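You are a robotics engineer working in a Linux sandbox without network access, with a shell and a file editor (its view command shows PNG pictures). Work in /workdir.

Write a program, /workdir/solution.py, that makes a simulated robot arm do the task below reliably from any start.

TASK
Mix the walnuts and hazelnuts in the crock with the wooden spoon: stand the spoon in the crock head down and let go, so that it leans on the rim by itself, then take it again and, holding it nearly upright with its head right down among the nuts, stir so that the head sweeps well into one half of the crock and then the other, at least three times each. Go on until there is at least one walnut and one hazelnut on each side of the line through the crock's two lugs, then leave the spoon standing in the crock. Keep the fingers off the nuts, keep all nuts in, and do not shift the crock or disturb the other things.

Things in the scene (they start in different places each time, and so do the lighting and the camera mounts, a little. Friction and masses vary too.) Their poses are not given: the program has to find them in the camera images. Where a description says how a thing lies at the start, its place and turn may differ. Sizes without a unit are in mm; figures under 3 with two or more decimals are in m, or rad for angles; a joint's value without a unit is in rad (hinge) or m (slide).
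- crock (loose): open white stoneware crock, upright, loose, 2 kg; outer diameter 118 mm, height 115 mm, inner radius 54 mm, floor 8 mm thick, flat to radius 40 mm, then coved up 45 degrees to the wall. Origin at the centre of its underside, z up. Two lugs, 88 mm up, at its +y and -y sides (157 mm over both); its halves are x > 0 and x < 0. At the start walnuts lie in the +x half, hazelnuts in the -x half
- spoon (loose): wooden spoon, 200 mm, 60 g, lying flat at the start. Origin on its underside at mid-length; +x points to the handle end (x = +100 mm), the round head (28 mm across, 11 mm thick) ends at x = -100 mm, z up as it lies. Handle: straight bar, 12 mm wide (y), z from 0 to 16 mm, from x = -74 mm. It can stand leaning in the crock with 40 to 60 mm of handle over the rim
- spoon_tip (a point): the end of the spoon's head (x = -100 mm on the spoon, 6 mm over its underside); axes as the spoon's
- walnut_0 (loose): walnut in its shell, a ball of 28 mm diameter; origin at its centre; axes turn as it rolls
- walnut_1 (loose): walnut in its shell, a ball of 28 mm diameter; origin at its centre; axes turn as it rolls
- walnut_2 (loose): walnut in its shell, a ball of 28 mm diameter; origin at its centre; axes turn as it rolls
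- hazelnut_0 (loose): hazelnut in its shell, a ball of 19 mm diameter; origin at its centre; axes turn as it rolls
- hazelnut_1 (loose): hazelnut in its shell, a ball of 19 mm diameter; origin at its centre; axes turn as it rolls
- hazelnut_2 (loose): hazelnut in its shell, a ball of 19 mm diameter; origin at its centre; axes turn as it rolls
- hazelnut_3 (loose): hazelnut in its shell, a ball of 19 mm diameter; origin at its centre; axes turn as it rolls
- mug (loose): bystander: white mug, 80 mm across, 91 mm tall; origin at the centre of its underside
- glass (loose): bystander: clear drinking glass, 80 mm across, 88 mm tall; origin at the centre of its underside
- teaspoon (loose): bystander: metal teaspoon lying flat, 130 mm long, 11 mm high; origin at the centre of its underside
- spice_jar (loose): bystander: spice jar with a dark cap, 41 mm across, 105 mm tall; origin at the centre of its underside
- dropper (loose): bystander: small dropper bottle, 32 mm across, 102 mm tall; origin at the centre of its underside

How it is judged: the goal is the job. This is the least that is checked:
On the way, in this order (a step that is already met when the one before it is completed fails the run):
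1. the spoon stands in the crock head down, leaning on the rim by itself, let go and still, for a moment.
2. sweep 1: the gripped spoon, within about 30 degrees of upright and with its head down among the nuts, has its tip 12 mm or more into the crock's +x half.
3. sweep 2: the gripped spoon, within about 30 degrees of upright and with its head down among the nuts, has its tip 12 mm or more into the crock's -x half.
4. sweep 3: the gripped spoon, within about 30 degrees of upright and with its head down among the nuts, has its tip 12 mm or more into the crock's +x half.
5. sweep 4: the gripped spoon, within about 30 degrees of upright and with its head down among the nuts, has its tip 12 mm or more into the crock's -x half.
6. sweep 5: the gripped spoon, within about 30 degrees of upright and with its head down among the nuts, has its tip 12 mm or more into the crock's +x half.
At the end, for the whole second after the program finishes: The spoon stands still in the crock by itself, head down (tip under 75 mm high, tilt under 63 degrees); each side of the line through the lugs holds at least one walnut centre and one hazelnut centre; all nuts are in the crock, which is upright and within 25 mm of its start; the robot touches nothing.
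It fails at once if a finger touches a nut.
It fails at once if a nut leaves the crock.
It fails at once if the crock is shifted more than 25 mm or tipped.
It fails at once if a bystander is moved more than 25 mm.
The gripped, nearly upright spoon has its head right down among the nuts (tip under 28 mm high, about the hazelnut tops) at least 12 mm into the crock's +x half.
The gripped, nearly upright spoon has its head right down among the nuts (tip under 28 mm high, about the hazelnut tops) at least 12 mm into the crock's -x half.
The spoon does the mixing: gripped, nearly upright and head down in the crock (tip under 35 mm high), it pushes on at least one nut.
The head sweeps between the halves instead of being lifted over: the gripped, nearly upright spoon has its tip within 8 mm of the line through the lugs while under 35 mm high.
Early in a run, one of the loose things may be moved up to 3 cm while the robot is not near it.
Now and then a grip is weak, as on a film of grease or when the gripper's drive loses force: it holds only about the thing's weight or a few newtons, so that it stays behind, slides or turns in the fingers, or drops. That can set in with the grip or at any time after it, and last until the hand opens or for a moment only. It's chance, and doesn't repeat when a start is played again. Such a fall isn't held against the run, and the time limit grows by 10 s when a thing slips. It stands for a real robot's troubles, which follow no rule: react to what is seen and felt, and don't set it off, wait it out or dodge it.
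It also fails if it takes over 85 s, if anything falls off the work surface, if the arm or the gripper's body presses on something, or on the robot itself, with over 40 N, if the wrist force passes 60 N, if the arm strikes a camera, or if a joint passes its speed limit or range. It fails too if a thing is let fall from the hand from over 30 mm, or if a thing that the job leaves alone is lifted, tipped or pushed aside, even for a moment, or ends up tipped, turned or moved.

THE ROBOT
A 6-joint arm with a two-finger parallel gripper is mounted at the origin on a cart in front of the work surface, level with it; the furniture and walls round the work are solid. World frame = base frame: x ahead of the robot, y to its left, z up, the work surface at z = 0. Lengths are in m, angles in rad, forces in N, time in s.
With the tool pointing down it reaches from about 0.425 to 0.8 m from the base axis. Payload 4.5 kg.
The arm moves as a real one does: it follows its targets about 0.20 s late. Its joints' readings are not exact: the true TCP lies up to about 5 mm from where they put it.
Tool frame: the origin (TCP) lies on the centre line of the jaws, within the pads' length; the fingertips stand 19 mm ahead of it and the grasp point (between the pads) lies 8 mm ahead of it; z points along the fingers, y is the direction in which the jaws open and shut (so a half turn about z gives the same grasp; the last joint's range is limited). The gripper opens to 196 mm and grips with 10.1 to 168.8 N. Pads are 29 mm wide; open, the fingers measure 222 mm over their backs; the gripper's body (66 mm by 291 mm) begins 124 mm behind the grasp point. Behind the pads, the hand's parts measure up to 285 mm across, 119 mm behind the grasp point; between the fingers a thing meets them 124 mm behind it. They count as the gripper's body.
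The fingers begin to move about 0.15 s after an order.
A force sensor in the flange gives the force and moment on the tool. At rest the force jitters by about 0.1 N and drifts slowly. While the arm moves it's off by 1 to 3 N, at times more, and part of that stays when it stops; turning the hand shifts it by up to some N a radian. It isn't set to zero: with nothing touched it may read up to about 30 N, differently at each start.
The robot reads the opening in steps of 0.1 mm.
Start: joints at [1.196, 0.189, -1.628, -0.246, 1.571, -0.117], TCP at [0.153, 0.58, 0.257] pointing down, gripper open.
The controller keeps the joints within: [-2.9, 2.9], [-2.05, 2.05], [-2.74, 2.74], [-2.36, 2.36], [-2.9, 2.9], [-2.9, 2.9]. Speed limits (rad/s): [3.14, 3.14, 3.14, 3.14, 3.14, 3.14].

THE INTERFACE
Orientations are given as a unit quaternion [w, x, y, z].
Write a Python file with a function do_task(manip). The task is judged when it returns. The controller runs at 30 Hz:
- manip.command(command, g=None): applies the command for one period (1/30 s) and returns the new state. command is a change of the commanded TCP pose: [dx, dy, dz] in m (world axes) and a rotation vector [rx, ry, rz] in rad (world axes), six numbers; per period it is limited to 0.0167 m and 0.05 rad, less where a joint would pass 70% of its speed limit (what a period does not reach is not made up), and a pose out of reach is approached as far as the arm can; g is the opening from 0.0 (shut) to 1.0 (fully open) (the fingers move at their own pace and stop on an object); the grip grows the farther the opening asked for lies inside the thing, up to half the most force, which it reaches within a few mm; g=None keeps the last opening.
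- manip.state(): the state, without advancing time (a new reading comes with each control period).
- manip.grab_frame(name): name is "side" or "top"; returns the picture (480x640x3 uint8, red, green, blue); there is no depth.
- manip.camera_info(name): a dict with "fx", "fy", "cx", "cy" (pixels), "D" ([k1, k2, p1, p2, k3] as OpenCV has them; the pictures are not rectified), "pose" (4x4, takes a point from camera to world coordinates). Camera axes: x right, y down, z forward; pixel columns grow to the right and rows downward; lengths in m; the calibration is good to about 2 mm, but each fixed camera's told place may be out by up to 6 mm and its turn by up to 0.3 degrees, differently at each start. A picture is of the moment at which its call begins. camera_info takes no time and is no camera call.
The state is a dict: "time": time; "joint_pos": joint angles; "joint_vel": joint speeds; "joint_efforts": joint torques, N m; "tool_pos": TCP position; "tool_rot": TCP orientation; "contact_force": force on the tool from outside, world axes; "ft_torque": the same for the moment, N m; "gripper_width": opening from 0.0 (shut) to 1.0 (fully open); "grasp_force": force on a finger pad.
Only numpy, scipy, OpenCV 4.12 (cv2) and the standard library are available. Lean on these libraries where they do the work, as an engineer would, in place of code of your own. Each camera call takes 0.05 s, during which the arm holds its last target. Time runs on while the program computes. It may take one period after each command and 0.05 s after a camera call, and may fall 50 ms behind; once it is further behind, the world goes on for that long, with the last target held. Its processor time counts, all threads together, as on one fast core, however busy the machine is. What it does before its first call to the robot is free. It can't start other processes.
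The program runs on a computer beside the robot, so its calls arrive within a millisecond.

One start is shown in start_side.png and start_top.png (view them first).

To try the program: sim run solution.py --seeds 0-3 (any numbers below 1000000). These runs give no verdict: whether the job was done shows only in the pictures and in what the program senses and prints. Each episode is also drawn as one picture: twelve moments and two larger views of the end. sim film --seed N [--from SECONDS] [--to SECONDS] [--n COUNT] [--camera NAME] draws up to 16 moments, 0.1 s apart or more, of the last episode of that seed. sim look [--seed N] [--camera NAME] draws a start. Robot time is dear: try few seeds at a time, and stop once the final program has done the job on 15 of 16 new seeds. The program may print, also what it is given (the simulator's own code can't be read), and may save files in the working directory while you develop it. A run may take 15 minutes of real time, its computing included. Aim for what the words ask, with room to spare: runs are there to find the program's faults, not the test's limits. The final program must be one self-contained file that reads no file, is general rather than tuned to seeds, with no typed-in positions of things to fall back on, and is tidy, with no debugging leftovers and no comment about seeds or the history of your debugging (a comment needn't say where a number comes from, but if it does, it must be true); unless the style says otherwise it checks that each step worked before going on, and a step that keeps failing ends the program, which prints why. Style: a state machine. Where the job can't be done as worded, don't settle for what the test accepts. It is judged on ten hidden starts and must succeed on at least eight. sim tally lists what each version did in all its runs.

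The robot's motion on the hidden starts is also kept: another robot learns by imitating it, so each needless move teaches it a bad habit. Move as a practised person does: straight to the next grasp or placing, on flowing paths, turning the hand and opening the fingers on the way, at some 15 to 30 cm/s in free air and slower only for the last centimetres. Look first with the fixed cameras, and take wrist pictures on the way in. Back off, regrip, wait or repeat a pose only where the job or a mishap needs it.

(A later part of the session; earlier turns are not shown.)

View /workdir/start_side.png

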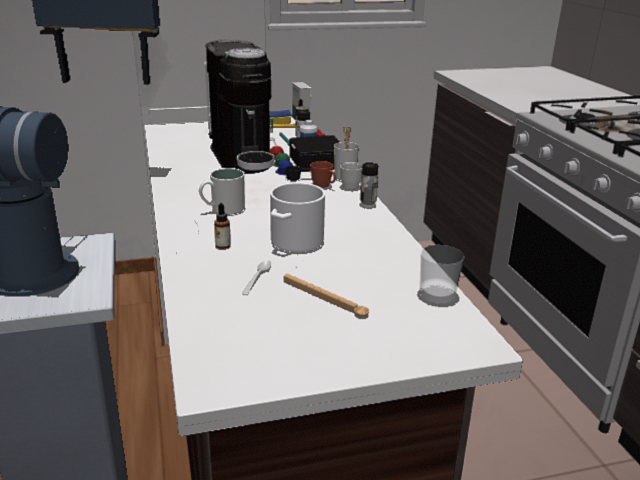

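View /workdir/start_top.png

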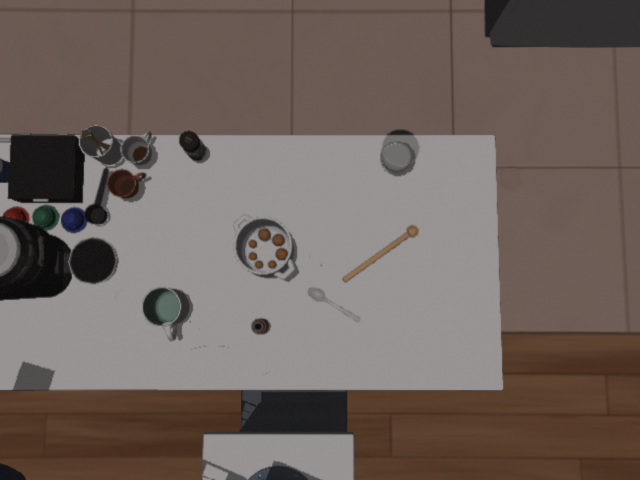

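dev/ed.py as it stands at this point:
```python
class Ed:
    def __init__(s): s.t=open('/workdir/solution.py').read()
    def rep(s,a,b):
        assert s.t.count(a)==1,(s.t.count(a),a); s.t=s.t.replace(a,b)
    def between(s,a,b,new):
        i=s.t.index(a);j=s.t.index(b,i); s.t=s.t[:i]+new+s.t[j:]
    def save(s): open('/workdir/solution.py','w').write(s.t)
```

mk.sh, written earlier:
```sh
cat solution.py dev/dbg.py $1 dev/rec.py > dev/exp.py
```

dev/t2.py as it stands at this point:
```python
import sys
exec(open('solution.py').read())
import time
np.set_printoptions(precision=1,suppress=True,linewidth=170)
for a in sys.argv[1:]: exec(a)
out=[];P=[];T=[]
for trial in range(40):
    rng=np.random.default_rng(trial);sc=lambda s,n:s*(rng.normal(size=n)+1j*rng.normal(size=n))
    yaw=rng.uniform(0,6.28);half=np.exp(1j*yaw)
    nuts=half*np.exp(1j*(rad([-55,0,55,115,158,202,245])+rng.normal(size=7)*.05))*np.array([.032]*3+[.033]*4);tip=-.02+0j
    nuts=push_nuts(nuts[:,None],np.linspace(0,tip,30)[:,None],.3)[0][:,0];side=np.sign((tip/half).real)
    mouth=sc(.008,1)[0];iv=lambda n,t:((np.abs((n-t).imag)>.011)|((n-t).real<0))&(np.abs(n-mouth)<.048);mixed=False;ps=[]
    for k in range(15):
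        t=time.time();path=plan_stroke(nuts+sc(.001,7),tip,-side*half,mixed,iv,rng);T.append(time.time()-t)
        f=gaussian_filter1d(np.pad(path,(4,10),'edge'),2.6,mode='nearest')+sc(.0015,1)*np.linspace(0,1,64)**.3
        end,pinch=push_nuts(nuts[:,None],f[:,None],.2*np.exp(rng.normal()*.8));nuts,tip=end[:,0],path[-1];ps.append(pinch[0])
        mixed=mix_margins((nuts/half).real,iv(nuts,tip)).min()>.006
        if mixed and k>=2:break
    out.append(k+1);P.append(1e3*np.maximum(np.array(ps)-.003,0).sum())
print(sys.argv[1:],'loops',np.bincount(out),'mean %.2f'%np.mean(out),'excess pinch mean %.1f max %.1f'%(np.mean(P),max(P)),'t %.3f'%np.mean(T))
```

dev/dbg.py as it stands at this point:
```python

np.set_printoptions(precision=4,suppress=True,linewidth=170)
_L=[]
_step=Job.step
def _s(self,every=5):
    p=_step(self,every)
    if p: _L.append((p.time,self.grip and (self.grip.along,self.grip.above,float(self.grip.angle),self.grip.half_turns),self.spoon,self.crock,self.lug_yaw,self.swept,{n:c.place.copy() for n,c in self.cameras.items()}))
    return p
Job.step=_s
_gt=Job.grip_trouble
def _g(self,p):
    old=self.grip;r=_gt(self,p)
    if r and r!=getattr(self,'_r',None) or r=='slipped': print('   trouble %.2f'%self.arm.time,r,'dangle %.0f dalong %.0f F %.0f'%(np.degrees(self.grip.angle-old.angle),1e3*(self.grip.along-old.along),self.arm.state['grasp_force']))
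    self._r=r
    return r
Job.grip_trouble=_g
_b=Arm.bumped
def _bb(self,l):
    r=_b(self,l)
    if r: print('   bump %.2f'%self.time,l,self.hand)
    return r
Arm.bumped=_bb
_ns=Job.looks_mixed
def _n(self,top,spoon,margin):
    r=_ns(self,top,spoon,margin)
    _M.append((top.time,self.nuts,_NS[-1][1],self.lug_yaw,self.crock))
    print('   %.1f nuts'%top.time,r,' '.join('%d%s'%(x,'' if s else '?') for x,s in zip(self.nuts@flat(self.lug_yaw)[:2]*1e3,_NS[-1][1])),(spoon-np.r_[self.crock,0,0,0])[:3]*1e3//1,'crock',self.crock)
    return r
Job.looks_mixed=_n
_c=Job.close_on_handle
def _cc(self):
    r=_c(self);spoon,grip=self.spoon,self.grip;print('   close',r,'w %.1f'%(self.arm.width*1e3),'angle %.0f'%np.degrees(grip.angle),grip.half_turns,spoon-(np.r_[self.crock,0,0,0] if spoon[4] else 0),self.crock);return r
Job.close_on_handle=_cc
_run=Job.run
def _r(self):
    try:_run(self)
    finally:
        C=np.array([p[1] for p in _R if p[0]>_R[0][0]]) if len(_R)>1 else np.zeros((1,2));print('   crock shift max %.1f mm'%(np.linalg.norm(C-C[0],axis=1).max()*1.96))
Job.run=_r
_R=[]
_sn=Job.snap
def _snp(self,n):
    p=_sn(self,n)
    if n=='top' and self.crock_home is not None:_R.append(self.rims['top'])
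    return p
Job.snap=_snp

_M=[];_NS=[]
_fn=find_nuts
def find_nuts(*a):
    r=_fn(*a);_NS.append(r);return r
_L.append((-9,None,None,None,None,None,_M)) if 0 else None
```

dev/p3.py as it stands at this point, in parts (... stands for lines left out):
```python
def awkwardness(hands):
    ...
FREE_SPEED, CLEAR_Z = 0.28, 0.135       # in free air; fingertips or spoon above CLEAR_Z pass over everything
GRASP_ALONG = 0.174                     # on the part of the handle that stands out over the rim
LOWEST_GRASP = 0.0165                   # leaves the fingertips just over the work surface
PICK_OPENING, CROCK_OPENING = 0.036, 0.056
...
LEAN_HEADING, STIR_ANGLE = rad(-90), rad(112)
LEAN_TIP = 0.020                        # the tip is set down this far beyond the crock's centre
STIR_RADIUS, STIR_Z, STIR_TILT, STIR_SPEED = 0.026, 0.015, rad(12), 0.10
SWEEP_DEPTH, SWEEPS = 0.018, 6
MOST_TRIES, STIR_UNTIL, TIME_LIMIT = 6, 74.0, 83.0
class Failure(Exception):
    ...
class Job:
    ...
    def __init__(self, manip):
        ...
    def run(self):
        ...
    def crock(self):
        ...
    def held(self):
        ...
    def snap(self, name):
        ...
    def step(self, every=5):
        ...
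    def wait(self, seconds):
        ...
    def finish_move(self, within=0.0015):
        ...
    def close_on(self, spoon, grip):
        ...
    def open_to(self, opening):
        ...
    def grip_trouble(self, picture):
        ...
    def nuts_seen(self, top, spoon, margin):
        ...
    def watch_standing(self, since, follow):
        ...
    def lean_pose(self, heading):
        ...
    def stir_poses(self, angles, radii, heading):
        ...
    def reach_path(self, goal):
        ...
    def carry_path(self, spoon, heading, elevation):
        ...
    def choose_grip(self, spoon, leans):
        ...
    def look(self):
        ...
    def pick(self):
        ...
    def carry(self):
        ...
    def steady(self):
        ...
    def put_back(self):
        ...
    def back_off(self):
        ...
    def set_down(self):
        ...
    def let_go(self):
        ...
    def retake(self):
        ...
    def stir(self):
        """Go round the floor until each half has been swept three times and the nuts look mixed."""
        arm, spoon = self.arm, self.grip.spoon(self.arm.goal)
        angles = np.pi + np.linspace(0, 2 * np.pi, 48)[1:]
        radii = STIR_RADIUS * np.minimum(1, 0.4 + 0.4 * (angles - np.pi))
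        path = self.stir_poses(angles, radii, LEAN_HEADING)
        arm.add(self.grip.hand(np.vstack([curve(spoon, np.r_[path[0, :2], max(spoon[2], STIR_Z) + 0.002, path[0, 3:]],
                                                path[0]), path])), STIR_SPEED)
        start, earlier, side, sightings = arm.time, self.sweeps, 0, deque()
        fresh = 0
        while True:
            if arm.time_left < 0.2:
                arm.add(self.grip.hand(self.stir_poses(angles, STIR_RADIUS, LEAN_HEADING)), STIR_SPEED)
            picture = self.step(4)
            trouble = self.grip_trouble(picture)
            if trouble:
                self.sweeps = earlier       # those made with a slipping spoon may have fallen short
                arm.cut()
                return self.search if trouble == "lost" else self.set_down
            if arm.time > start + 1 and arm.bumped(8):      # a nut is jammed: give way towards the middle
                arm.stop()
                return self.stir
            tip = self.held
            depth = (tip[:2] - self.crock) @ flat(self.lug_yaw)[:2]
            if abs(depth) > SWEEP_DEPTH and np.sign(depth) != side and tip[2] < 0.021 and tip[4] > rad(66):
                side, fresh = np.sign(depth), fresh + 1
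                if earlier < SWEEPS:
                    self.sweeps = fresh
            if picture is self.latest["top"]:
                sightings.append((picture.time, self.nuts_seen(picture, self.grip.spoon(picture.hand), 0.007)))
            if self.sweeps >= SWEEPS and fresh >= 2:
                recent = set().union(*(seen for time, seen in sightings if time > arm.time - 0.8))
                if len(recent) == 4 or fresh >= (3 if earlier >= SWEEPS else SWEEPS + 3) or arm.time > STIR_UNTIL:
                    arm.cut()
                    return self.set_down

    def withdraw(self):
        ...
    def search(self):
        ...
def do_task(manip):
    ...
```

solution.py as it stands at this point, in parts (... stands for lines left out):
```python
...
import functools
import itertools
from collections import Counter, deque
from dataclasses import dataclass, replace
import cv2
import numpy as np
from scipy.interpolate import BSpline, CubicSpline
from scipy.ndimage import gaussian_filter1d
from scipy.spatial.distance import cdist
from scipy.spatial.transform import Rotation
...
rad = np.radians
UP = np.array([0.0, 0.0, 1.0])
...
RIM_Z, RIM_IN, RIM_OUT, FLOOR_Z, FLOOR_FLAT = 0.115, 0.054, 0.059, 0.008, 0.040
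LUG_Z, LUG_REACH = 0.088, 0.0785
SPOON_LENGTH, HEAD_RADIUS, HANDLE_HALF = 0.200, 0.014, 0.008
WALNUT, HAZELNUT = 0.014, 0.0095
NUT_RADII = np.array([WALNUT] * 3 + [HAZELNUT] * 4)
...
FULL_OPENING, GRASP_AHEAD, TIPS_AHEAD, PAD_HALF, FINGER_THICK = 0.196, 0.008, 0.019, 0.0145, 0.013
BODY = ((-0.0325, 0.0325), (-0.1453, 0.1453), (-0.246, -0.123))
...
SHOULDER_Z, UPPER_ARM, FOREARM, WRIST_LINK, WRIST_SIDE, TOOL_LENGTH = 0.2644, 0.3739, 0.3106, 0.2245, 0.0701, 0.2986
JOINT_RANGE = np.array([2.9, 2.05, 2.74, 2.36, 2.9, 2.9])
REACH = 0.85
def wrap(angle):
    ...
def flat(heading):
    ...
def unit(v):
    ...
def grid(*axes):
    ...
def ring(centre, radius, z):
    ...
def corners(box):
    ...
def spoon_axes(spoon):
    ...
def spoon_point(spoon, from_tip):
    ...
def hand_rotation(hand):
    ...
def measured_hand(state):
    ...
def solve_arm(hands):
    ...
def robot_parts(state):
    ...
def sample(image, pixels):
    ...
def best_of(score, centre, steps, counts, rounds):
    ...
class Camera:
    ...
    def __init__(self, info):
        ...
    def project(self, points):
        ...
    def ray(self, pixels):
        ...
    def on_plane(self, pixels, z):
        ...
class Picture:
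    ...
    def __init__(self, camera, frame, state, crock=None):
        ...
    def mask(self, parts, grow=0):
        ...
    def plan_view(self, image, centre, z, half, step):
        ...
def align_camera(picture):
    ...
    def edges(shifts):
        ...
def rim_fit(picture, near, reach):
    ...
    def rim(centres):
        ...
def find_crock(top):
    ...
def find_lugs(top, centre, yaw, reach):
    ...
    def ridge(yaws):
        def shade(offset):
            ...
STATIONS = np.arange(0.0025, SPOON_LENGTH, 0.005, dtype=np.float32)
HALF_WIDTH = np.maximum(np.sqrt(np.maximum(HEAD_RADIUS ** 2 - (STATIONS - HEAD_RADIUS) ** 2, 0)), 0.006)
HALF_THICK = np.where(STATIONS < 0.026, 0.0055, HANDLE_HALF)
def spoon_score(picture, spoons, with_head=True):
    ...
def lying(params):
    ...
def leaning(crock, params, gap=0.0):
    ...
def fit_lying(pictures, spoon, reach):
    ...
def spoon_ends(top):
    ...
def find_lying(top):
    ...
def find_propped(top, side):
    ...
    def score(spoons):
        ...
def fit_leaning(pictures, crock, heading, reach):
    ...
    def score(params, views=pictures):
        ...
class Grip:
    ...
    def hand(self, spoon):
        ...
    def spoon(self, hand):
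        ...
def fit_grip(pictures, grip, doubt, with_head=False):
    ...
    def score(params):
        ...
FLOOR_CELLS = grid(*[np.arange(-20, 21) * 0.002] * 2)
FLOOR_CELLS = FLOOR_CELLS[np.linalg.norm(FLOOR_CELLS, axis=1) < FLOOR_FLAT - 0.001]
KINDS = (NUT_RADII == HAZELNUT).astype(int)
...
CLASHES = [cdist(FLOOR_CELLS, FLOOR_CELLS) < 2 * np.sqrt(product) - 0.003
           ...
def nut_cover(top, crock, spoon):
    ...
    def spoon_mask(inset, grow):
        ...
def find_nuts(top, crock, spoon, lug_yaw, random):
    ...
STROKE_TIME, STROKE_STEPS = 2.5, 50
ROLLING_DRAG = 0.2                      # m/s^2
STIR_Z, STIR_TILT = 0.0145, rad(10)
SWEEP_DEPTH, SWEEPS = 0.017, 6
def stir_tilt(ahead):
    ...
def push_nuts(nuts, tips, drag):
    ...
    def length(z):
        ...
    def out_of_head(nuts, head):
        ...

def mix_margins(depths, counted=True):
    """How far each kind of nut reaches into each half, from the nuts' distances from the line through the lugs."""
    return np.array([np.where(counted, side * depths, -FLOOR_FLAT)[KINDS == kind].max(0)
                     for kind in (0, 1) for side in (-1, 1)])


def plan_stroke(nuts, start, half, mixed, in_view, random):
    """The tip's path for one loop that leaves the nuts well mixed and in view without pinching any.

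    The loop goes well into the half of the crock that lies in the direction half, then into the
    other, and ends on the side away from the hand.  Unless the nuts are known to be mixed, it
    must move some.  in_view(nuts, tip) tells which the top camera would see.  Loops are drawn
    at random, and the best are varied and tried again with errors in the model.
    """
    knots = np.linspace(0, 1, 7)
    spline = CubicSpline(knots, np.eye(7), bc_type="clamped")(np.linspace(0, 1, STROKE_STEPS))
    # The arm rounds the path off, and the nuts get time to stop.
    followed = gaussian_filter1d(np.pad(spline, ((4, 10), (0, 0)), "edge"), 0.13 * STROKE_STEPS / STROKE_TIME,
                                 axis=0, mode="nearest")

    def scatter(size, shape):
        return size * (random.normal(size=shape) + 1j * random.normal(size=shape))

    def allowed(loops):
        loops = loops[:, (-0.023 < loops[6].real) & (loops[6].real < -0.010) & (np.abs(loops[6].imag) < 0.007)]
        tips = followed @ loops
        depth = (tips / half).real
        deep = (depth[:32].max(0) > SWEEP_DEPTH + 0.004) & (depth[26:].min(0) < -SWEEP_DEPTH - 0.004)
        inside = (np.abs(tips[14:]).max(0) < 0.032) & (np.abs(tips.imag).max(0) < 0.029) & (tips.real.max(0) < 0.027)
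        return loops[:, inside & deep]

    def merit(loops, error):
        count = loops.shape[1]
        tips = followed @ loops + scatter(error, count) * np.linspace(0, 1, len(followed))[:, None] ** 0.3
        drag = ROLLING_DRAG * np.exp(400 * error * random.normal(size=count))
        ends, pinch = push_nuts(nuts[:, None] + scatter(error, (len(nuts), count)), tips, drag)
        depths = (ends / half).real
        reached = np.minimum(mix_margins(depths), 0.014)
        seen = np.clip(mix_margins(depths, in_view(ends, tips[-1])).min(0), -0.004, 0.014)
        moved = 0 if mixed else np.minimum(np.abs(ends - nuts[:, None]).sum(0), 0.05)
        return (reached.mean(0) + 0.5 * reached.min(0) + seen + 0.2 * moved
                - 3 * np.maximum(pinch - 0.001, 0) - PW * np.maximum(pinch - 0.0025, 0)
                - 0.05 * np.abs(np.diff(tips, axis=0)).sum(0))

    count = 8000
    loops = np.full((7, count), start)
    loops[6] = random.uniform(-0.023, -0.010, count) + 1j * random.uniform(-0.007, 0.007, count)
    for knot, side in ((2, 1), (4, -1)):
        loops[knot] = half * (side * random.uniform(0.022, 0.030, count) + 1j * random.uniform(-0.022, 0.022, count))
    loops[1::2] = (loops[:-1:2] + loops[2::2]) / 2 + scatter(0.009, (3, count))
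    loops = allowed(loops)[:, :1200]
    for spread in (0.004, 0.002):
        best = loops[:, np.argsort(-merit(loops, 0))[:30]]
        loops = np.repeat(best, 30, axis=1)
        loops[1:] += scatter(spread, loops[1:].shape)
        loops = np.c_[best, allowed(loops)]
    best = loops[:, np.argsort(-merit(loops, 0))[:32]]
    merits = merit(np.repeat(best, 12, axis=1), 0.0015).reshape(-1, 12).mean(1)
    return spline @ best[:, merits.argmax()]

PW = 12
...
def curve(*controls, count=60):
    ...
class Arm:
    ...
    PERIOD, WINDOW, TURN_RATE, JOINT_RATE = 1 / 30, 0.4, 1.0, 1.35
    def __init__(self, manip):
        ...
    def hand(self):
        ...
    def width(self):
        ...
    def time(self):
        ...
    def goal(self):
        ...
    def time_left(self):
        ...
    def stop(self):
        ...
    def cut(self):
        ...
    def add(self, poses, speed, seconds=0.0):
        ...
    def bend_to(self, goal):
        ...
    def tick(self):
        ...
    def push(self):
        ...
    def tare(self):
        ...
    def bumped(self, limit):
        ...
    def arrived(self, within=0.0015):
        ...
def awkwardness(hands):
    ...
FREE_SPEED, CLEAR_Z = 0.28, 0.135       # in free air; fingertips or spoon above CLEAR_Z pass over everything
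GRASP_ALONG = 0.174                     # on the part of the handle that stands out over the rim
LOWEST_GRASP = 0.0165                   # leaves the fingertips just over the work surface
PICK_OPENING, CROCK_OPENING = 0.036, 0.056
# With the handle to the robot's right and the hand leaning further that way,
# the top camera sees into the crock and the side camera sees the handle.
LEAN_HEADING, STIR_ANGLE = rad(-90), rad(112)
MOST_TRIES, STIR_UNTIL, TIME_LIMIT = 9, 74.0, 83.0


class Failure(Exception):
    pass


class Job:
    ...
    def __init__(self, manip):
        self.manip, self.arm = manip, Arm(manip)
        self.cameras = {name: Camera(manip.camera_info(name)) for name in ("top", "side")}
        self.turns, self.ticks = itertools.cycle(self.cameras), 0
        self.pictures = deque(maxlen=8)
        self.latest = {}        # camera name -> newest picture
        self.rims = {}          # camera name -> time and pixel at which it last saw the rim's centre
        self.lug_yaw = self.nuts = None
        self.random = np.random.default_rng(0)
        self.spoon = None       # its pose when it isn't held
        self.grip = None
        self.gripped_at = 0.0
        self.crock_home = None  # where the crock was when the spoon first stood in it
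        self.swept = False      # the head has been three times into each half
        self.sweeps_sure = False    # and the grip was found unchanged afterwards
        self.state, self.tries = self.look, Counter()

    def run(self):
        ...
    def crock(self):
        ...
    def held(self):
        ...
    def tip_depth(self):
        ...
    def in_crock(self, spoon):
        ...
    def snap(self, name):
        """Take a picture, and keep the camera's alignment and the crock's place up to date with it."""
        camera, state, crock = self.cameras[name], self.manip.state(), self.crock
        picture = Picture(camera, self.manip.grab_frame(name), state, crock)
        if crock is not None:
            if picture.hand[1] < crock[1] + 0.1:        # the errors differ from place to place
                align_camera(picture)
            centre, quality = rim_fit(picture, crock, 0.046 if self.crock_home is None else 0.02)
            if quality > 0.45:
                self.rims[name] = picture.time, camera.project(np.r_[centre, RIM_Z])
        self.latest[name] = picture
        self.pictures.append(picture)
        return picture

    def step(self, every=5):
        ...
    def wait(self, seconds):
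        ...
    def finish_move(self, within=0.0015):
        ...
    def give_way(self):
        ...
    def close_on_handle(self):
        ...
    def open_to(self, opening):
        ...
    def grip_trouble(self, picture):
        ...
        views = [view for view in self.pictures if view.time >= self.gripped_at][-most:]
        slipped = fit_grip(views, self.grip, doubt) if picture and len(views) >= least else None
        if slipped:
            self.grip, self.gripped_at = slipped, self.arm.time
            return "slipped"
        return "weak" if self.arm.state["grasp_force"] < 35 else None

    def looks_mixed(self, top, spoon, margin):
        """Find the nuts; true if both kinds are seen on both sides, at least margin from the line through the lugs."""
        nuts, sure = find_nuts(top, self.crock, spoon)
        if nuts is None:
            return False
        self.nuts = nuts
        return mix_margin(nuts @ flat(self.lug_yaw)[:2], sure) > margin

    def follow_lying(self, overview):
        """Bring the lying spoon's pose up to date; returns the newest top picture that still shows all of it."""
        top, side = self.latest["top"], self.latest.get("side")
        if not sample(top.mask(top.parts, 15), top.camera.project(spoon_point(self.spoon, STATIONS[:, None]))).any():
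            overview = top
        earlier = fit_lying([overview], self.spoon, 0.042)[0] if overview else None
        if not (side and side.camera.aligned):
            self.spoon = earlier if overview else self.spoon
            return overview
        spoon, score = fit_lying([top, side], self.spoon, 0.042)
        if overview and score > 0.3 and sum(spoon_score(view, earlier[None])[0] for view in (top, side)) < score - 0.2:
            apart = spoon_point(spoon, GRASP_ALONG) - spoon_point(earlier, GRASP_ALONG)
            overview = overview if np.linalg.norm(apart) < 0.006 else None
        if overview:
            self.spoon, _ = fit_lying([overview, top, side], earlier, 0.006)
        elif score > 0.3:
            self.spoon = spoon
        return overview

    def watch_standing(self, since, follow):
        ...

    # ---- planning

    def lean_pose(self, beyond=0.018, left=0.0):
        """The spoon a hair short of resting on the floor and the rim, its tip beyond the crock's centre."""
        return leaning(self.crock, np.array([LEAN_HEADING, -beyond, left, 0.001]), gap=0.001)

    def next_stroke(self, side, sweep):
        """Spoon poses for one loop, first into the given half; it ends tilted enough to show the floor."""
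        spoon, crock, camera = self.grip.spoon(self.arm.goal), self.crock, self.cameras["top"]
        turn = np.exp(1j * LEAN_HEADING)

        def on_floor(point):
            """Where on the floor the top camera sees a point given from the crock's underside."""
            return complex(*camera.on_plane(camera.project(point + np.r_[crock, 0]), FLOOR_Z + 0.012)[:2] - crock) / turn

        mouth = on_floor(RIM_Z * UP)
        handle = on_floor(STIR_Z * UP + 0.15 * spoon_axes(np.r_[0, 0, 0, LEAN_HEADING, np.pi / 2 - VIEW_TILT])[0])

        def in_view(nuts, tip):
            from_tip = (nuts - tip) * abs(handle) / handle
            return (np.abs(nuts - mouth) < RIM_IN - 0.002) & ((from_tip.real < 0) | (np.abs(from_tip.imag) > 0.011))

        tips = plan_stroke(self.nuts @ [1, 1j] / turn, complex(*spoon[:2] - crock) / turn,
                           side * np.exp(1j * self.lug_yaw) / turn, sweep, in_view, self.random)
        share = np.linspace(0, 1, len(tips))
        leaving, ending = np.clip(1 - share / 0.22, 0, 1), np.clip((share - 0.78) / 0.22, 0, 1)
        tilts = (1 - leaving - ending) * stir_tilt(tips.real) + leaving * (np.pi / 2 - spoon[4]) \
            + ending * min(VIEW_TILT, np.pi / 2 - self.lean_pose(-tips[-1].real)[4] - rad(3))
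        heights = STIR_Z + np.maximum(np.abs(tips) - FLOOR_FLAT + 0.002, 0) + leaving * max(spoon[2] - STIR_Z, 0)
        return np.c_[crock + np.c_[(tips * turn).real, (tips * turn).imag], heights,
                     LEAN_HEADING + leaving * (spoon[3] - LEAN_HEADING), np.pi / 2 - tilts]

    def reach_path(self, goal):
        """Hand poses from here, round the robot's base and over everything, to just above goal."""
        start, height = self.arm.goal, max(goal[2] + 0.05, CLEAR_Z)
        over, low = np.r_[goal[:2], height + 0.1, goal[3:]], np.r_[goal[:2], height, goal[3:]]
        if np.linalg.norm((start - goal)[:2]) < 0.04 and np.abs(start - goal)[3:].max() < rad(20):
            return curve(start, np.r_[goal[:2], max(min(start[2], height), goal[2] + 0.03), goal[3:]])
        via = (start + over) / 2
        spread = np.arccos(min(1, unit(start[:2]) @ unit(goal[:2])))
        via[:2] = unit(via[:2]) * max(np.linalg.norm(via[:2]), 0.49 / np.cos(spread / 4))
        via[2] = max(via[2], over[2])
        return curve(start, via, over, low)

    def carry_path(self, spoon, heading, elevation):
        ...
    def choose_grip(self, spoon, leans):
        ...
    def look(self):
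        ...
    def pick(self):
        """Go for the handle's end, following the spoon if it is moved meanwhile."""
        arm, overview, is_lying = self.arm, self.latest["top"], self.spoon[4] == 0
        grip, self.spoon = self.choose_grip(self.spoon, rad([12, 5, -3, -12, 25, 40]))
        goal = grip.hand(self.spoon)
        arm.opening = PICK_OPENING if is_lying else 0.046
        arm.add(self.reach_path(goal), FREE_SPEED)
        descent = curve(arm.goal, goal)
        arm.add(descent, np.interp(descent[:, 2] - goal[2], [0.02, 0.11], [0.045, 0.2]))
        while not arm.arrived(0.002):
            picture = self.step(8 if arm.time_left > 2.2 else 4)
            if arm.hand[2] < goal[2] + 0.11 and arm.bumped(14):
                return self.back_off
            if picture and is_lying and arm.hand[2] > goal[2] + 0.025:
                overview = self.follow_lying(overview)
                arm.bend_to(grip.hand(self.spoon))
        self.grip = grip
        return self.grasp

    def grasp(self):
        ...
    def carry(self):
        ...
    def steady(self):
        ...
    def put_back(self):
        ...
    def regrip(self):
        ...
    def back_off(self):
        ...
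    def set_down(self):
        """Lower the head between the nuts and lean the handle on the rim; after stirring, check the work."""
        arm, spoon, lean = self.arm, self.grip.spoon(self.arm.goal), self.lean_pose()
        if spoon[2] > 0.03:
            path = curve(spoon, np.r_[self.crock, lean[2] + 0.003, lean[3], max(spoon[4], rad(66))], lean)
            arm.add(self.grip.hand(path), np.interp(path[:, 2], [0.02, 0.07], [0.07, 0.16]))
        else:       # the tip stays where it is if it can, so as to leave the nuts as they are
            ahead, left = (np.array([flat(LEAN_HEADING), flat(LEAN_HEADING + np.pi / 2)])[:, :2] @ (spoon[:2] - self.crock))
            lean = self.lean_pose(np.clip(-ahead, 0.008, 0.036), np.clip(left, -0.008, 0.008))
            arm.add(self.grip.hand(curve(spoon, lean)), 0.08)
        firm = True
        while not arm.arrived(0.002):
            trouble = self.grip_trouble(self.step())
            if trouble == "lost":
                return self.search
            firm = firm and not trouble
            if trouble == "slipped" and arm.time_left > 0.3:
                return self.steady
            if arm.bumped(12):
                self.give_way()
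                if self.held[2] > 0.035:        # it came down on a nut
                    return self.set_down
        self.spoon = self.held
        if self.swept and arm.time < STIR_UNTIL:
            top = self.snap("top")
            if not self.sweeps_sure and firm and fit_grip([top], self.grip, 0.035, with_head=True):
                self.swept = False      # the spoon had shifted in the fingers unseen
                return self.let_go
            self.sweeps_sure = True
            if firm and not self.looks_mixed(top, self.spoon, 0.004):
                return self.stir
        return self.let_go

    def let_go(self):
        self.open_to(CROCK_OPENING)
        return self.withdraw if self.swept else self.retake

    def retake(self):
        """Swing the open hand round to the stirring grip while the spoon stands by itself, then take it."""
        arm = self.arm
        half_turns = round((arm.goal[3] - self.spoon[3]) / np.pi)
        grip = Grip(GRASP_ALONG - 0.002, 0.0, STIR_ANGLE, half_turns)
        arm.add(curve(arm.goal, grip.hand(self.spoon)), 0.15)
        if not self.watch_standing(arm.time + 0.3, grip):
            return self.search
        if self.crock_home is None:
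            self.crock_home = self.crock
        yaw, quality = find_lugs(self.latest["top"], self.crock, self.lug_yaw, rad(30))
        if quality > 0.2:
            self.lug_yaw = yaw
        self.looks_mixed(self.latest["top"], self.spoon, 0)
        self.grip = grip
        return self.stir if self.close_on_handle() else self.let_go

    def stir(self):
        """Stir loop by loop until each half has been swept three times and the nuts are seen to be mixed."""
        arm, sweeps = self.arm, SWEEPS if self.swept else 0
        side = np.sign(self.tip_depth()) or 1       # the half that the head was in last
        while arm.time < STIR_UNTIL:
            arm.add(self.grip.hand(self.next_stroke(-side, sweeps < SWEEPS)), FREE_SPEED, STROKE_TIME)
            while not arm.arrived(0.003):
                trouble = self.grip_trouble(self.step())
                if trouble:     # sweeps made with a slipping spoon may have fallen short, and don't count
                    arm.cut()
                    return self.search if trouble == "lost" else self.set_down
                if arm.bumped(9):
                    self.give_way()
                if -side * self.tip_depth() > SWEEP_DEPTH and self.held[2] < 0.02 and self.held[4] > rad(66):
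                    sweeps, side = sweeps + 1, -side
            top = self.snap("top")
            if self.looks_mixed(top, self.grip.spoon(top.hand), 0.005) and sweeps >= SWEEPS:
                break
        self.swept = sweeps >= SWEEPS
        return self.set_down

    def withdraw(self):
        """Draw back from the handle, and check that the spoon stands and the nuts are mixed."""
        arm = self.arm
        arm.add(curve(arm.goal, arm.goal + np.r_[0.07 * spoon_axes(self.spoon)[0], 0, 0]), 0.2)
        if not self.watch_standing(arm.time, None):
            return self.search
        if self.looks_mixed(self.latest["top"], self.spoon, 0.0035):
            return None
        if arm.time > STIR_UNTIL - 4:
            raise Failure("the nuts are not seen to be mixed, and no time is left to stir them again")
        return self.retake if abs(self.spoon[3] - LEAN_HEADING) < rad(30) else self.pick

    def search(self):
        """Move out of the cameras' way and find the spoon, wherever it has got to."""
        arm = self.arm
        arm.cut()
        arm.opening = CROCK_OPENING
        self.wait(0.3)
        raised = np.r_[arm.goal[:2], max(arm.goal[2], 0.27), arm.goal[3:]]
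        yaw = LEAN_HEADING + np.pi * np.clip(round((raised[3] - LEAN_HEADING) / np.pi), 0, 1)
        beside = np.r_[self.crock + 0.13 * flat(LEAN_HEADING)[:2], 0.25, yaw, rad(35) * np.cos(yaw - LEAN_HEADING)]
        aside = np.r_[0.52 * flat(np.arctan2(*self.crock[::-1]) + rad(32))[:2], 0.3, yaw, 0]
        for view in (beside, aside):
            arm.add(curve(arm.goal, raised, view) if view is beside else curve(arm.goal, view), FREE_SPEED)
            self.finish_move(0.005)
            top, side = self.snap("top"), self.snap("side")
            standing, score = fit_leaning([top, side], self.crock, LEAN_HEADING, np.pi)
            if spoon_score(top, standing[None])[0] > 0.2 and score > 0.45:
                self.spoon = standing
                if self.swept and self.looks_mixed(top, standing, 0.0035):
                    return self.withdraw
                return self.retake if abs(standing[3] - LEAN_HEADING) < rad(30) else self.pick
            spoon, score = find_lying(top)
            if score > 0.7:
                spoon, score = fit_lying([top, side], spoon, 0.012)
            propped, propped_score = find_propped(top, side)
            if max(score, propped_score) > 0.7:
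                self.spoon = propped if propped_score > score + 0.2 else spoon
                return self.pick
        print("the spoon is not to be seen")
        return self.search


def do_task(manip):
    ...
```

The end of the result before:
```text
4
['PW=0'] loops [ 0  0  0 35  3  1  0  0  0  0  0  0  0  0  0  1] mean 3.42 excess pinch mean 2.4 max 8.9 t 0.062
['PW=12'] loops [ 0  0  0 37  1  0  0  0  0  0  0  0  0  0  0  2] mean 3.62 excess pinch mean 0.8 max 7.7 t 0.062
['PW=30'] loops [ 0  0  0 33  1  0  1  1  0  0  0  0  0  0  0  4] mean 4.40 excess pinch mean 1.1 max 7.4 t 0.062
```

```bash
cd /workdir && cat > dev/e4.py <<'E'
from ed import Ed
e=Ed()
e.rep("start, half, mixed, in_view","start, half, urge, in_view")
e.rep('''Unless the nuts are known to be mixed, it
    must move some.  in_view''','''The greater the urge, the more it counts
    to move nuts at all.  in_view''')
e.rep("moved = 0 if mixed else np.minimum(np.abs(ends - nuts[:, None]).sum(0), 0.05)","moved = np.minimum(np.abs(ends - nuts[:, None]), 0.04).sum(0)")
e.rep("0.2 * moved","UW * urge * moved")
e.rep("PW = 12\n","PW = 12\nUW = 0.05\n")
e.save()
E
cd dev; python3 e4.py; cd ..; sed -i 's/-side\*half,mixed,iv/-side*half,urge,iv/; s/mixed=False;ps=\[\]/urge=1;ps=[]/; s/        if mixed and k>=2:break/        urge=0 if mixed else urge+1\n        if mixed and k>=2:break/; s/range(40)/range(80)/' dev/t2.py;export OMP_NUM_THREADS=1 OPENBLAS_NUM_THREADS=1; for a in UW=0.02 UW=0.05 UW=0.1 "UW=0.05;PW=25"; do python3 dev/t2.py $a & done; wait
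```

```text
['UW=0.02'] loops [ 0  0  0 68  4  0  2  0  1  0  1  0  0  1  0  3] mean 3.85 excess pinch mean 1.7 max 14.2 t 0.064
['UW=0.05'] loops [ 0  0  0 67  4  3  0  0  0  0  0  0  0  1  0  5] mean 4.00 excess pinch mean 2.2 max 17.6 t 0.064
['UW=0.1'] loops [ 0  0  0 63  5  2  1  1  0  1  0  0  1  0  0  6] mean 4.29 excess pinch mean 2.4 max 17.4 t 0.064
['UW=0.05;PW=25'] loops [ 0  0  0 59  7  2  2  1  0  0  0  1  1  0  0  7] mean 4.53 excess pinch mean 2.2 max 17.1 t 0.064
```

```bash
cd /workdir && sed -i 's/^    out.append(k+1)/    if k>6:print(trial,k,"yaw %.0f"%np.degrees(yaw),"mouth",np.round(mouth*1e3),np.round(nuts*1e3),mix_margins((nuts\/half).real)*1e3,mix_margins((nuts\/half).real,iv(nuts,tip))*1e3)\n&/' dev/t2.py;export OMP_NUM_THREADS=1 OPENBLAS_NUM_THREADS=1; python3 dev/t2.py UW=0.03
```

```text
5 10 yaw 290 mouth (6+13j) [ 10.+33.j -22.-26.j   2.-34.j  23.-28.j  33.-14.j  36. +3.j  30.+21.j] [27.2 32.8  9.4 34.1] [27.2 32.8  9.4 34.1]
18 14 yaw 144 mouth (13+23j) [ 13.-32.j  33.+10.j -26.+23.j -31.-19.j -13.-34.j  33.-14.j -36. +2.j] [29.1 34.1 35.1 30. ] [ 20.4  34.1  35.1 -35.1]
25 14 yaw 58 mouth (18+16j) [-11.-32.j  17.-30.j  33. -7.j  32.+16.j  20.+30.j -16.+32.j   2.+36.j] [ 33.2  11.8 -18.6  36. ] [ 16.1 -16.1 -18.6  36. ]
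32 8 yaw 58 mouth (-17-8j) [ -4.-34.j  21.+27.j  -6.+34.j -26.+25.j -35. +8.j -25.-26.j -35.-10.j] [31.  34.  35.2  6.6] [31.  25.4 35.2  6.6]
59 14 yaw 211 mouth (17+2j) [ 18.+29.j -33. +9.j -29.-18.j  36. -6.j  34.+13.j -21.+29.j  -4.+36.j] [30.5 34.2 35.4  3.1] [ 30.5 -30.5  35.4   3.1]
78 14 yaw 151 mouth (20-4j) [ 31.-14.j  31.+14.j  10.+33.j -13.+34.j -31.+18.j -36. -1.j -31.-19.j] [ 34.    7.2 -17.7  36.1] [ 20.2   7.2 -40.  -40. ]
['UW=0.03'] loops [ 0  0  0 68  6  0  0  0  0  1  0  1  0  0  0  4] mean 3.85 excess pinch mean 1.6 max 14.4 t 0.061
```

```bash
cd /workdir && cat > dev/e5.py <<'E'
from ed import Ed
e=Ed()
e.rep("(np.abs(tips[14:]).max(0) < 0.032) & (np.abs(tips.imag).max(0) < 0.029) & (tips.real.max(0) < 0.027)","(np.abs(tips[14:]).max(0) < RL) & (tips.real.max(0) < 0.03)")
e.rep("random.uniform(0.022, 0.030, count) + 1j * random.uniform(-0.022, 0.022, count)","random.uniform(0.022, RL, count) + 1j * random.uniform(-0.024, 0.024, count)")
e.rep("scatter(0.009, (3","scatter(SC, (3")
e.rep("UW = 0.05\n","UW = 0.02\nRL=.035\nSC=.009\n")
e.save()
E
cd dev; python3 e5.py; cd ..;export OMP_NUM_THREADS=1 OPENBLAS_NUM_THREADS=1; for a in RL=.032 RL=.035 "SC=.013" "PW=5"; do python3 dev/t2.py $a | tail -1 & done; wait
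```

```text
['RL=.032'] loops [ 0  0  0 72  2  2  1  0  0  0  0  0  0  0  0  3] mean 3.56 excess pinch mean 1.5 max 13.2 t 0.064
['SC=.013'] loops [ 0  0  0 70  4  2  1  1  0  0  0  0  0  0  0  2] mean 3.49 excess pinch mean 1.2 max 11.7 t 0.067
['PW=5'] loops [ 0  0  0 72  3  1  0  0  0  1  0  0  0  0  0  3] mean 3.59 excess pinch mean 1.8 max 16.6 t 0.066
['RL=.035'] loops [ 0  0  0 66  7  2  0  1  0  0  0  1  0  1  0  2] mean 3.71 excess pinch mean 1.5 max 16.6 t 0.066
```

```bash
cd /workdir && cat > dev/e6.py <<'E'
from ed import Ed
e=Ed()
e.rep("PW = 12\nUW = 0.02\nRL=.035\nSC=.009\n","")
e.rep("max(0) < RL)","max(0) < 0.034)");e.rep("0.022, RL,","0.022, 0.034,");e.rep("scatter(SC,","scatter(0.012,");e.rep("UW *","0.02 *");e.rep("PW *","12 *")
e.between("    def looks_mixed(","    def follow_lying",'''    def looks_mixed(self, top, spoon, plainly):
        """Find the lugs and the nuts; true if both kinds are seen on both sides at least that plainly."""
        yaw, quality = find_lugs(top, self.crock, self.lug_yaw, rad(12 if self.crock_home is not None else 30))
        if quality > 0.2:
            self.lug_yaw = yaw
        self.nuts, evidence = find_nuts(top, self.crock, spoon, self.lug_yaw, self.random)
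        self.unmixed_looks = 0 if evidence > plainly else self.unmixed_looks + 1
        return evidence > plainly

''')
e.between("    def next_stroke(","    def reach_path",'''    def next_stroke(self, side):
        """Spoon poses for one loop, first into the given half; it ends nearly on the rim, to show the floor."""
        spoon, crock, camera = self.grip.spoon(self.arm.goal), self.crock, self.cameras["top"]
        turn = np.exp(1j * LEAN_HEADING)

        def on_floor(point):
            """Where on the floor the top camera sees a point."""
            return complex(*camera.on_plane(camera.project(point), FLOOR_Z + 0.012)[:2] - crock) / turn

        mouth = on_floor(np.r_[crock, RIM_Z])
        head, fingers = (on_floor(spoon_point(self.lean_pose(), at)) for at in (0, GRASP_ALONG - 0.01))

        def in_view(nuts, tip):
            from_tip = (nuts - tip) * abs(fingers - head) / (fingers - head)
            return ((np.abs(nuts - mouth) < RIM_IN - 0.003) & (np.abs(nuts - fingers) > 0.028)
                    & ((from_tip.real < 0) | (np.abs(from_tip.imag) > 0.013)))

        tips = plan_stroke(self.nuts @ [1, 1j] / turn, complex(*spoon[:2] - crock) / turn,
                           side * np.exp(1j * self.lug_yaw) / turn, self.unmixed_looks, in_view, self.random)
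        share = np.linspace(0, 1, len(tips))
        leaving, ending = np.clip(1 - share / 0.22, 0, 1), np.clip((share - 0.78) / 0.22, 0, 1)
        tilts = ((1 - leaving - ending) * stir_tilt(tips.real) + leaving * (np.pi / 2 - spoon[4])
                 + ending * (np.pi / 2 - self.lean_pose(-tips[-1].real, tips[-1].imag)[4] - rad(2)))
        heights = STIR_Z + leaving * max(spoon[2] - STIR_Z, 0)
        return np.c_[crock + np.c_[(tips * turn).real, (tips * turn).imag], heights,
                     LEAN_HEADING + leaving * (spoon[3] - LEAN_HEADING), np.pi / 2 - tilts]

''')
e.between("        self.swept = False      # the head","        self.state, self.tries",'''        self.sweeps = 0         # how often the head has gone well into the other half
        self.swept_half = 0     # the half it was in last, +1 or -1
        self.unmixed_looks = 0  # how many looks in a row haven't shown the nuts mixed
        self.stirred = False
''')
e.between("        if self.swept and arm.time < STIR_UNTIL:","        return self.let_go\n\n    def let_go","")
e.rep("lean the handle on the rim; after stirring, check the work.","lean the handle on the rim.")
e.rep("        firm = True\n","");e.rep("            firm = firm and not trouble\n","")
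e.rep("self.withdraw if self.swept else","self.withdraw if self.stirred else")
e.between("        if self.crock_home is None:\n            self.crock_home","        self.grip = grip\n        return self.stir",'''        self.looks_mixed(self.latest["top"], self.spoon, PLAINLY_MIXED)
        self.crock_settled = True
''')
e.t=e.t.replace("12 if self.crock_home is not None else 30","12 if self.crock_settled else 30").replace("0.046 if self.crock_home is None else 0.02","0.02 if self.crock_settled else 0.046").replace("self.crock_home = None  # where the crock was when the spoon first stood in it","self.crock_settled = False  # the spoon has stood in it, so nobody else will move it")
e.between("    def stir(self):","    def search",'''    def stir(self):
        """Stir loop by loop until each half has been swept three times and the nuts are seen to be mixed."""
        arm = self.arm
        while not self.stirred:
            sweeps, half = self.sweeps, self.swept_half or np.sign(self.tip_depth()) or 1
            arm.add(self.grip.hand(self.next_stroke(-half)), FREE_SPEED, STROKE_TIME)
            while not arm.arrived(0.003):
                trouble = self.grip_trouble(self.step())
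                if trouble:
                    arm.cut()
                    return self.search if trouble == "lost" else self.set_down
                if arm.bumped(9):
                    self.give_way()
                if -half * self.tip_depth() > SWEEP_DEPTH and self.held[2] < 0.02 and self.held[4] > rad(66):
                    sweeps, half = sweeps + 1, -half
            top = self.snap("top")
            slipped = fit_grip([top], self.grip, 0.035, with_head=True)
            if slipped:     # sweeps made with a slipping spoon may have fallen short, and don't count
                self.grip, self.gripped_at = slipped, arm.time
                return self.set_down
            self.sweeps, self.swept_half = sweeps, half
            # Where the rim or the fingers keep hiding a part of the nuts, a weaker view has to do.
            plainly = PLAINLY_MIXED if self.sweeps < 2 * SWEEPS else FAIRLY_MIXED
            mixed = self.looks_mixed(top, self.grip.spoon(top.hand), plainly)
            self.stirred = mixed and self.sweeps >= SWEEPS or arm.time > STIR_UNTIL
        return self.set_down

    def withdraw(self):
        """Draw back from the handle, and check that the spoon stands and the nuts are mixed."""
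        arm = self.arm
        arm.add(curve(arm.goal, arm.goal + np.r_[0.07 * spoon_axes(self.spoon)[0], 0, 0]), 0.2)
        if not self.watch_standing(arm.time, None):
            return self.search
        if self.sweeps >= SWEEPS and self.looks_mixed(self.latest["top"], self.spoon, FAIRLY_MIXED):
            return None
        if arm.time > STIR_UNTIL - 4:
            raise Failure("no time is left to stir until the nuts are seen to be mixed")
        self.stirred = False
        return self.retake if abs(self.spoon[3] - LEAN_HEADING) < rad(30) else self.pick

''')
e.rep('''                if self.swept and self.looks_mixed(top, standing, 0.0035):
''','''                if self.stirred:
''')
e.rep("MOST_TRIES, STIR_UNTIL","PLAINLY_MIXED, FAIRLY_MIXED = 0.3, 0.18     # as find_nuts measures it\nMOST_TRIES, STIR_UNTIL")
e.save()
d=open('/workdir/dev/dbg.py').read()
d=d.replace("self.swept,","self.sweeps,").replace("self.crock_home is not None","self.crock_settled")
a=d.index("    print('   %.1f nuts'");b=d.index("    return r\nJob.looks")
d=d[:a]+"    print('   %.1f nuts'%top.time,r,'%.2f'%_NS[-1][1],'sweeps',self.sweeps,' '.join('%d'%x for x in self.nuts@flat(self.lug_yaw)[:2]*1e3),(spoon-np.r_[self.crock,0,0,0])[:3]*1e3//1,'crock',self.crock,'lug %.0f'%np.degrees(self.lug_yaw))\n"+d[b:]
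open('/workdir/dev/dbg.py','w').write(d)
E
cd dev; python3 e6.py; cd ..; grep -n "swept\b\|sweeps_sure\|crock_home" solution.py; rm data/fr_* data/run_* data/dbg_* data/nut_*; sh mk.sh; sim run dev/exp.py --seeds 7-10
```

```text
1218:        """Stir loop by loop until each half has been swept three times and the nuts are seen to be mixed."""
seed 7: ran (26.64 s, 0.36 s of it while the program computed)
  peaks (forces smoothed over 0.04 s; joint_speed as a share of its limit): {'wrist_N': 8.94, 'joint_speed': 0.48}
  printed:
      0.0 s  look
      0.0 s  pick
      5.6 s  grasp
       close True w 11.5 angle 12 1 [ 0.5104 -0.4588  0.008  -3.814   0.    ] [0.5843 0.0645]
      6.2 s  carry
      9.8 s  set_down
     11.2 s  let_go
     11.6 s  retake
       13.7 nuts False 0.00 sweeps 0 -29 -19 -18 34 10 16 31 [ 1. 37. 12.] crock [0.5853 0.0674] lug 19
       close True w 11.5 angle 112 1 [ 0.0021  0.038   0.012  -1.6144  0.903 ] [0.5848 0.0672]
     14.5 s  stir
       bump 16.70 9 [ 0.6008  0.0415  0.1752  1.5687 -0.7144]
       17.2 nuts False 0.00 sweeps 2 -23 -5 -31 15 24 -5 32 [15. 28. 17.] crock [0.581  0.0629] lug 20
       20.3 nuts False 0.24 sweeps 4 -33 -22 6 -16 -29 14 -13 [-3. 20. 14.] crock [0.5805 0.0624] lug 20
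       23.4 nuts True 0.41 sweeps 6 -30 16 -9 -35 -6 15 -21 [-1. 22. 14.] crock [0.5803 0.0622] lug 20
     23.4 s  set_down
     23.9 s  let_go
     24.3 s  withdraw
       25.1 nuts True 0.50 sweeps 6 -9 16 -30 -22 16 -8 -35 [ 2. 29. 12.] crock [0.5808 0.0617] lug 20
       crock shift max 8.7 mm
    done: the nuts are mixed and the spoon stands in the crock
    log 8350
seed 8: ran (50.44 s, 0.92 s of it while the program computed)
  peaks (forces smoothed over 0.04 s; joint_speed as a share of its limit): {'wrist_N': 11.2, 'joint_speed': 0.49}
  printed:
      0.0 s  look
      0.0 s  pick
      5.2 s  grasp
       close True w 11.5 angle 12 0 [ 0.5629 -0.2859  0.008   0.9384  0.    ] [0.4699 0.0873]
      5.7 s  carry
      9.6 s  set_down
     10.9 s  let_go
     11.4 s  retake
       13.6 nuts False 0.00 sweeps 0 17 11 32 -14 -11 -31 -33 [ 1. 20. 14.] crock [0.4689 0.0851] lug 66
       close True w 11.7 angle 112 0 [ 0.0009  0.0205  0.014  -1.6256  1.0013] [0.4692 0.0851]
     14.2 s  stir
       17.2 nuts False 0.00 sweeps 0 -18 9 10 -33 -33 -37 -10 [14. 18. 14.] crock [0.4609 0.0836] lug 70
       20.2 nuts False 0.02 sweeps 2 22 -31 -4 -34 -23 -13 2 [ 2. 14. 14.] crock [0.4609 0.0836] lug 69
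       bump 21.34 9 [ 0.4524  0.0541  0.1822 -1.5699  0.5282]
       22.3 nuts False 0.00 sweeps 2 4 26 3 -9 -17 -19 -17 [-9. 13. 14.] crock [0.4604 0.0756] lug 70
       25.4 nuts False 0.00 sweeps 4 35 14 -25 -5 -35 -9 0 [ 4. 17. 14.] crock [0.4609 0.0756] lug 71
       28.4 nuts False 0.01 sweeps 6 -11 21 -32 -22 -7 -29 4 [ 1. 10. 14.] crock [0.4612 0.0764] lug 71
       31.5 nuts False 0.05 sweeps 6 -22 -5 30 -4 -36 -25 -1 [ 5. 11. 14.] crock [0.4609 0.0766] lug 71
       34.5 nuts False 0.00 sweeps 8 9 31 -31 -13 -22 -28 -2 [ 2. 16. 14.] crock [0.4607 0.0741] lug 71
       37.6 nuts False 0.00 sweeps 10 25 19 -34 -33 0 0 -16 [ 1. 16. 14.] crock [0.4609 0.0744] lug 72
       40.6 nuts False 0.00 sweeps 12 -31 12 -12 -18 -10 -35 -5 [ 5. 14. 14.] crock [0.4609 0.0741] lug 71
       43.7 nuts False 0.00 sweeps 14 0 -34 -26 -4 37 -24 -6 [ 5. 23. 14.] crock [0.4609 0.0744] lug 72
       bump 45.77 9 [ 0.4753  0.047   0.1777 -1.5718  0.6277]
       46.6 nuts True 0.34 sweeps 15 -29 24 -21 17 -2 20 -22 [ 7.  2. 18.] crock [0.4632 0.0781] lug 73
     46.6 s  set_down
     47.6 s  let_go
     48.0 s  withdraw
       49.0 nuts True 0.60 sweeps 15 -3 -29 28 -25 -22 17 33 [ 1. 32. 12.] crock [0.4637 0.0781] lug 73
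       crock shift max 14.7 mm
    done: the nuts are mixed and the spoon stands in the crock
    log 9959
seed 9: ran (42.03 s, 0.57 s of it while the program computed)
  peaks (forces smoothed over 0.04 s; joint_speed as a share of its limit): {'wrist_N': 5.35, 'joint_speed': 0.47}
  printed:
      0.0 s  look
      0.0 s  pick
      5.5 s  grasp
       close True w 11.5 angle 12 1 [ 0.6914 -0.1518  0.008  -2.3716  0.    ] [0.6817 0.0387]
      6.0 s  carry
      7.9 s  set_down
      9.4 s  let_go
      9.8 s  retake
       12.3 nuts False 0.00 sweeps 0 0 29 18 -32 -19 -33 -10 [ 5. 22. 12.] crock [0.6798 0.0409] lug 49
       close True w 11.5 angle 112 1 [ 0.0052  0.0223  0.012  -1.6585  0.9969] [0.6803 0.0411]
     12.9 s  stir
       15.9 nuts False 0.00 sweeps 2 26 17 -30 -4 -20 -35 -25 [ 0. 11. 14.] crock [0.6808 0.0431] lug 48
       18.9 nuts True 0.52 sweeps 4 21 -36 -21 -15 35 0 -7 [ 2. 13. 14.] crock [0.6808 0.0441] lug 48
       22.0 nuts True 0.34 sweeps 6 7 -35 -26 -11 -14 31 1 [ 1. 15. 14.] crock [0.6808 0.0436] lug 48
     21.9 s  set_down
     22.5 s  let_go
     22.9 s  withdraw
       24.1 nuts False 0.00 sweeps 6 -24 -19 -29 -7 4 0 -8 [ 7. 39. 12.] crock [0.6808 0.0434] lug 49
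     24.1 s  retake
       25.2 nuts False 0.02 sweeps 6 -25 -31 -21 -9 0 -9 0 [ 6. 41. 13.] crock [0.6808 0.0429] lug 49
       close True w 13.2 angle 112 1 [ 0.0064  0.0419  0.0138 -1.5935  0.8783] [0.6805 0.0424]
     26.1 s  stir
       29.1 nuts False 0.13 sweeps 8 5 -22 -32 28 35 -11 12 [ 4. 18. 14.] crock [0.6808 0.0431] lug 47
       32.2 nuts False 0.25 sweeps 10 -22 5 -32 36 3 25 -11 [-1. 19. 14.] crock [0.6808 0.0434] lug 48
       35.2 nuts False 0.13 sweeps 12 -35 -20 8 30 35 -14 2 [ 1. 16. 14.] crock [0.6808 0.0429] lug 47
       38.3 nuts True 0.32 sweeps 14 -35 27 -21 -8 -3 -16 9 [ 0. 16. 14.] crock [0.6823 0.0434] lug 48
     38.3 s  set_down
     38.8 s  let_go
     39.2 s  withdraw
       40.6 nuts True 0.18 sweeps 14 29 -18 -34 -11 8 -17 -6 [ 3. 27. 12.] crock [0.683  0.0436] lug 48
       crock shift max 3.5 mm
    done: the nuts are mixed and the spoon stands in the crock
    log 7256
seed 10: ran (38.7 s, 0.58 s of it while the program computed)
  peaks (forces smoothed over 0.04 s; joint_speed as a share of its limit): {'wrist_N': 7.4, 'joint_speed': 0.48}
  printed:
      0.0 s  look
      0.0 s  pick
      5.6 s  grasp
       close True w 11.5 angle 12 0 [ 0.5092 -0.2917  0.008   0.0461  0.    ] [ 0.6314 -0.1427]
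      6.0 s  carry
      8.7 s  set_down
     10.1 s  let_go
     10.5 s  retake
       12.8 nuts False 0.00 sweeps 0 -14 -19 -36 29 1 13 33 [ 7. 24. 12.] crock [ 0.6316 -0.1421] lug -14
       close True w 11.8 angle 112 0 [ 0.0078  0.0249  0.012  -1.7024  0.9816] [ 0.6316 -0.1424]
     13.4 s  stir
       16.4 nuts False 0.00 sweeps 2 -19 -18 -35 0 20 35 33 [-3. 14. 13.] crock [ 0.6301 -0.1458] lug -13
       19.4 nuts False 0.00 sweeps 3 -21 8 -33 -1 35 16 31 [-9. 17. 13.] crock [ 0.6352 -0.1494] lug -9
       22.5 nuts False 0.00 sweeps 4 -15 -29 11 4 28 12 25 [12. 12. 13.] crock [ 0.6252 -0.1501] lug -16
       25.5 nuts False 0.00 sweeps 6 -34 -24 -18 30 -5 35 14 [-6. 15. 13.] crock [ 0.6285 -0.1528] lug -12
       28.6 nuts False 0.24 sweeps 8 -16 -17 28 8 -11 0 -36 [-3. 13. 13.] crock [ 0.6286 -0.1533] lug -13
       31.6 nuts False 0.00 sweeps 10 -20 -15 -35 -38 0 17 5 [-7. 15. 14.] crock [ 0.6291 -0.1525] lug -13
       34.7 nuts True 0.27 sweeps 12 -14 5 14 -16 -20 -32 6 [-5. 16. 13.] crock [ 0.6355 -0.154 ] lug -12
     34.7 s  set_down
     35.3 s  let_go
     35.6 s  withdraw
       37.2 nuts True 0.23 sweeps 12 4 -13 15 -15 7 -20 -32 [-6. 27. 12.] crock [ 0.6355 -0.1538] lug -13
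       crock shift max 12.9 mm
    done: the nuts are mixed and the spoon stands in the crock
    log 7360
seed 7 drawn, picture: /workdir/pics/film_49_7.png
seed 8 drawn, picture: /workdir/pics/film_49_8.png
seed 9 drawn, picture: /workdir/pics/film_49_9.png
seed 10 drawn, picture: /workdir/pics/film_49_10.png
4 run
```

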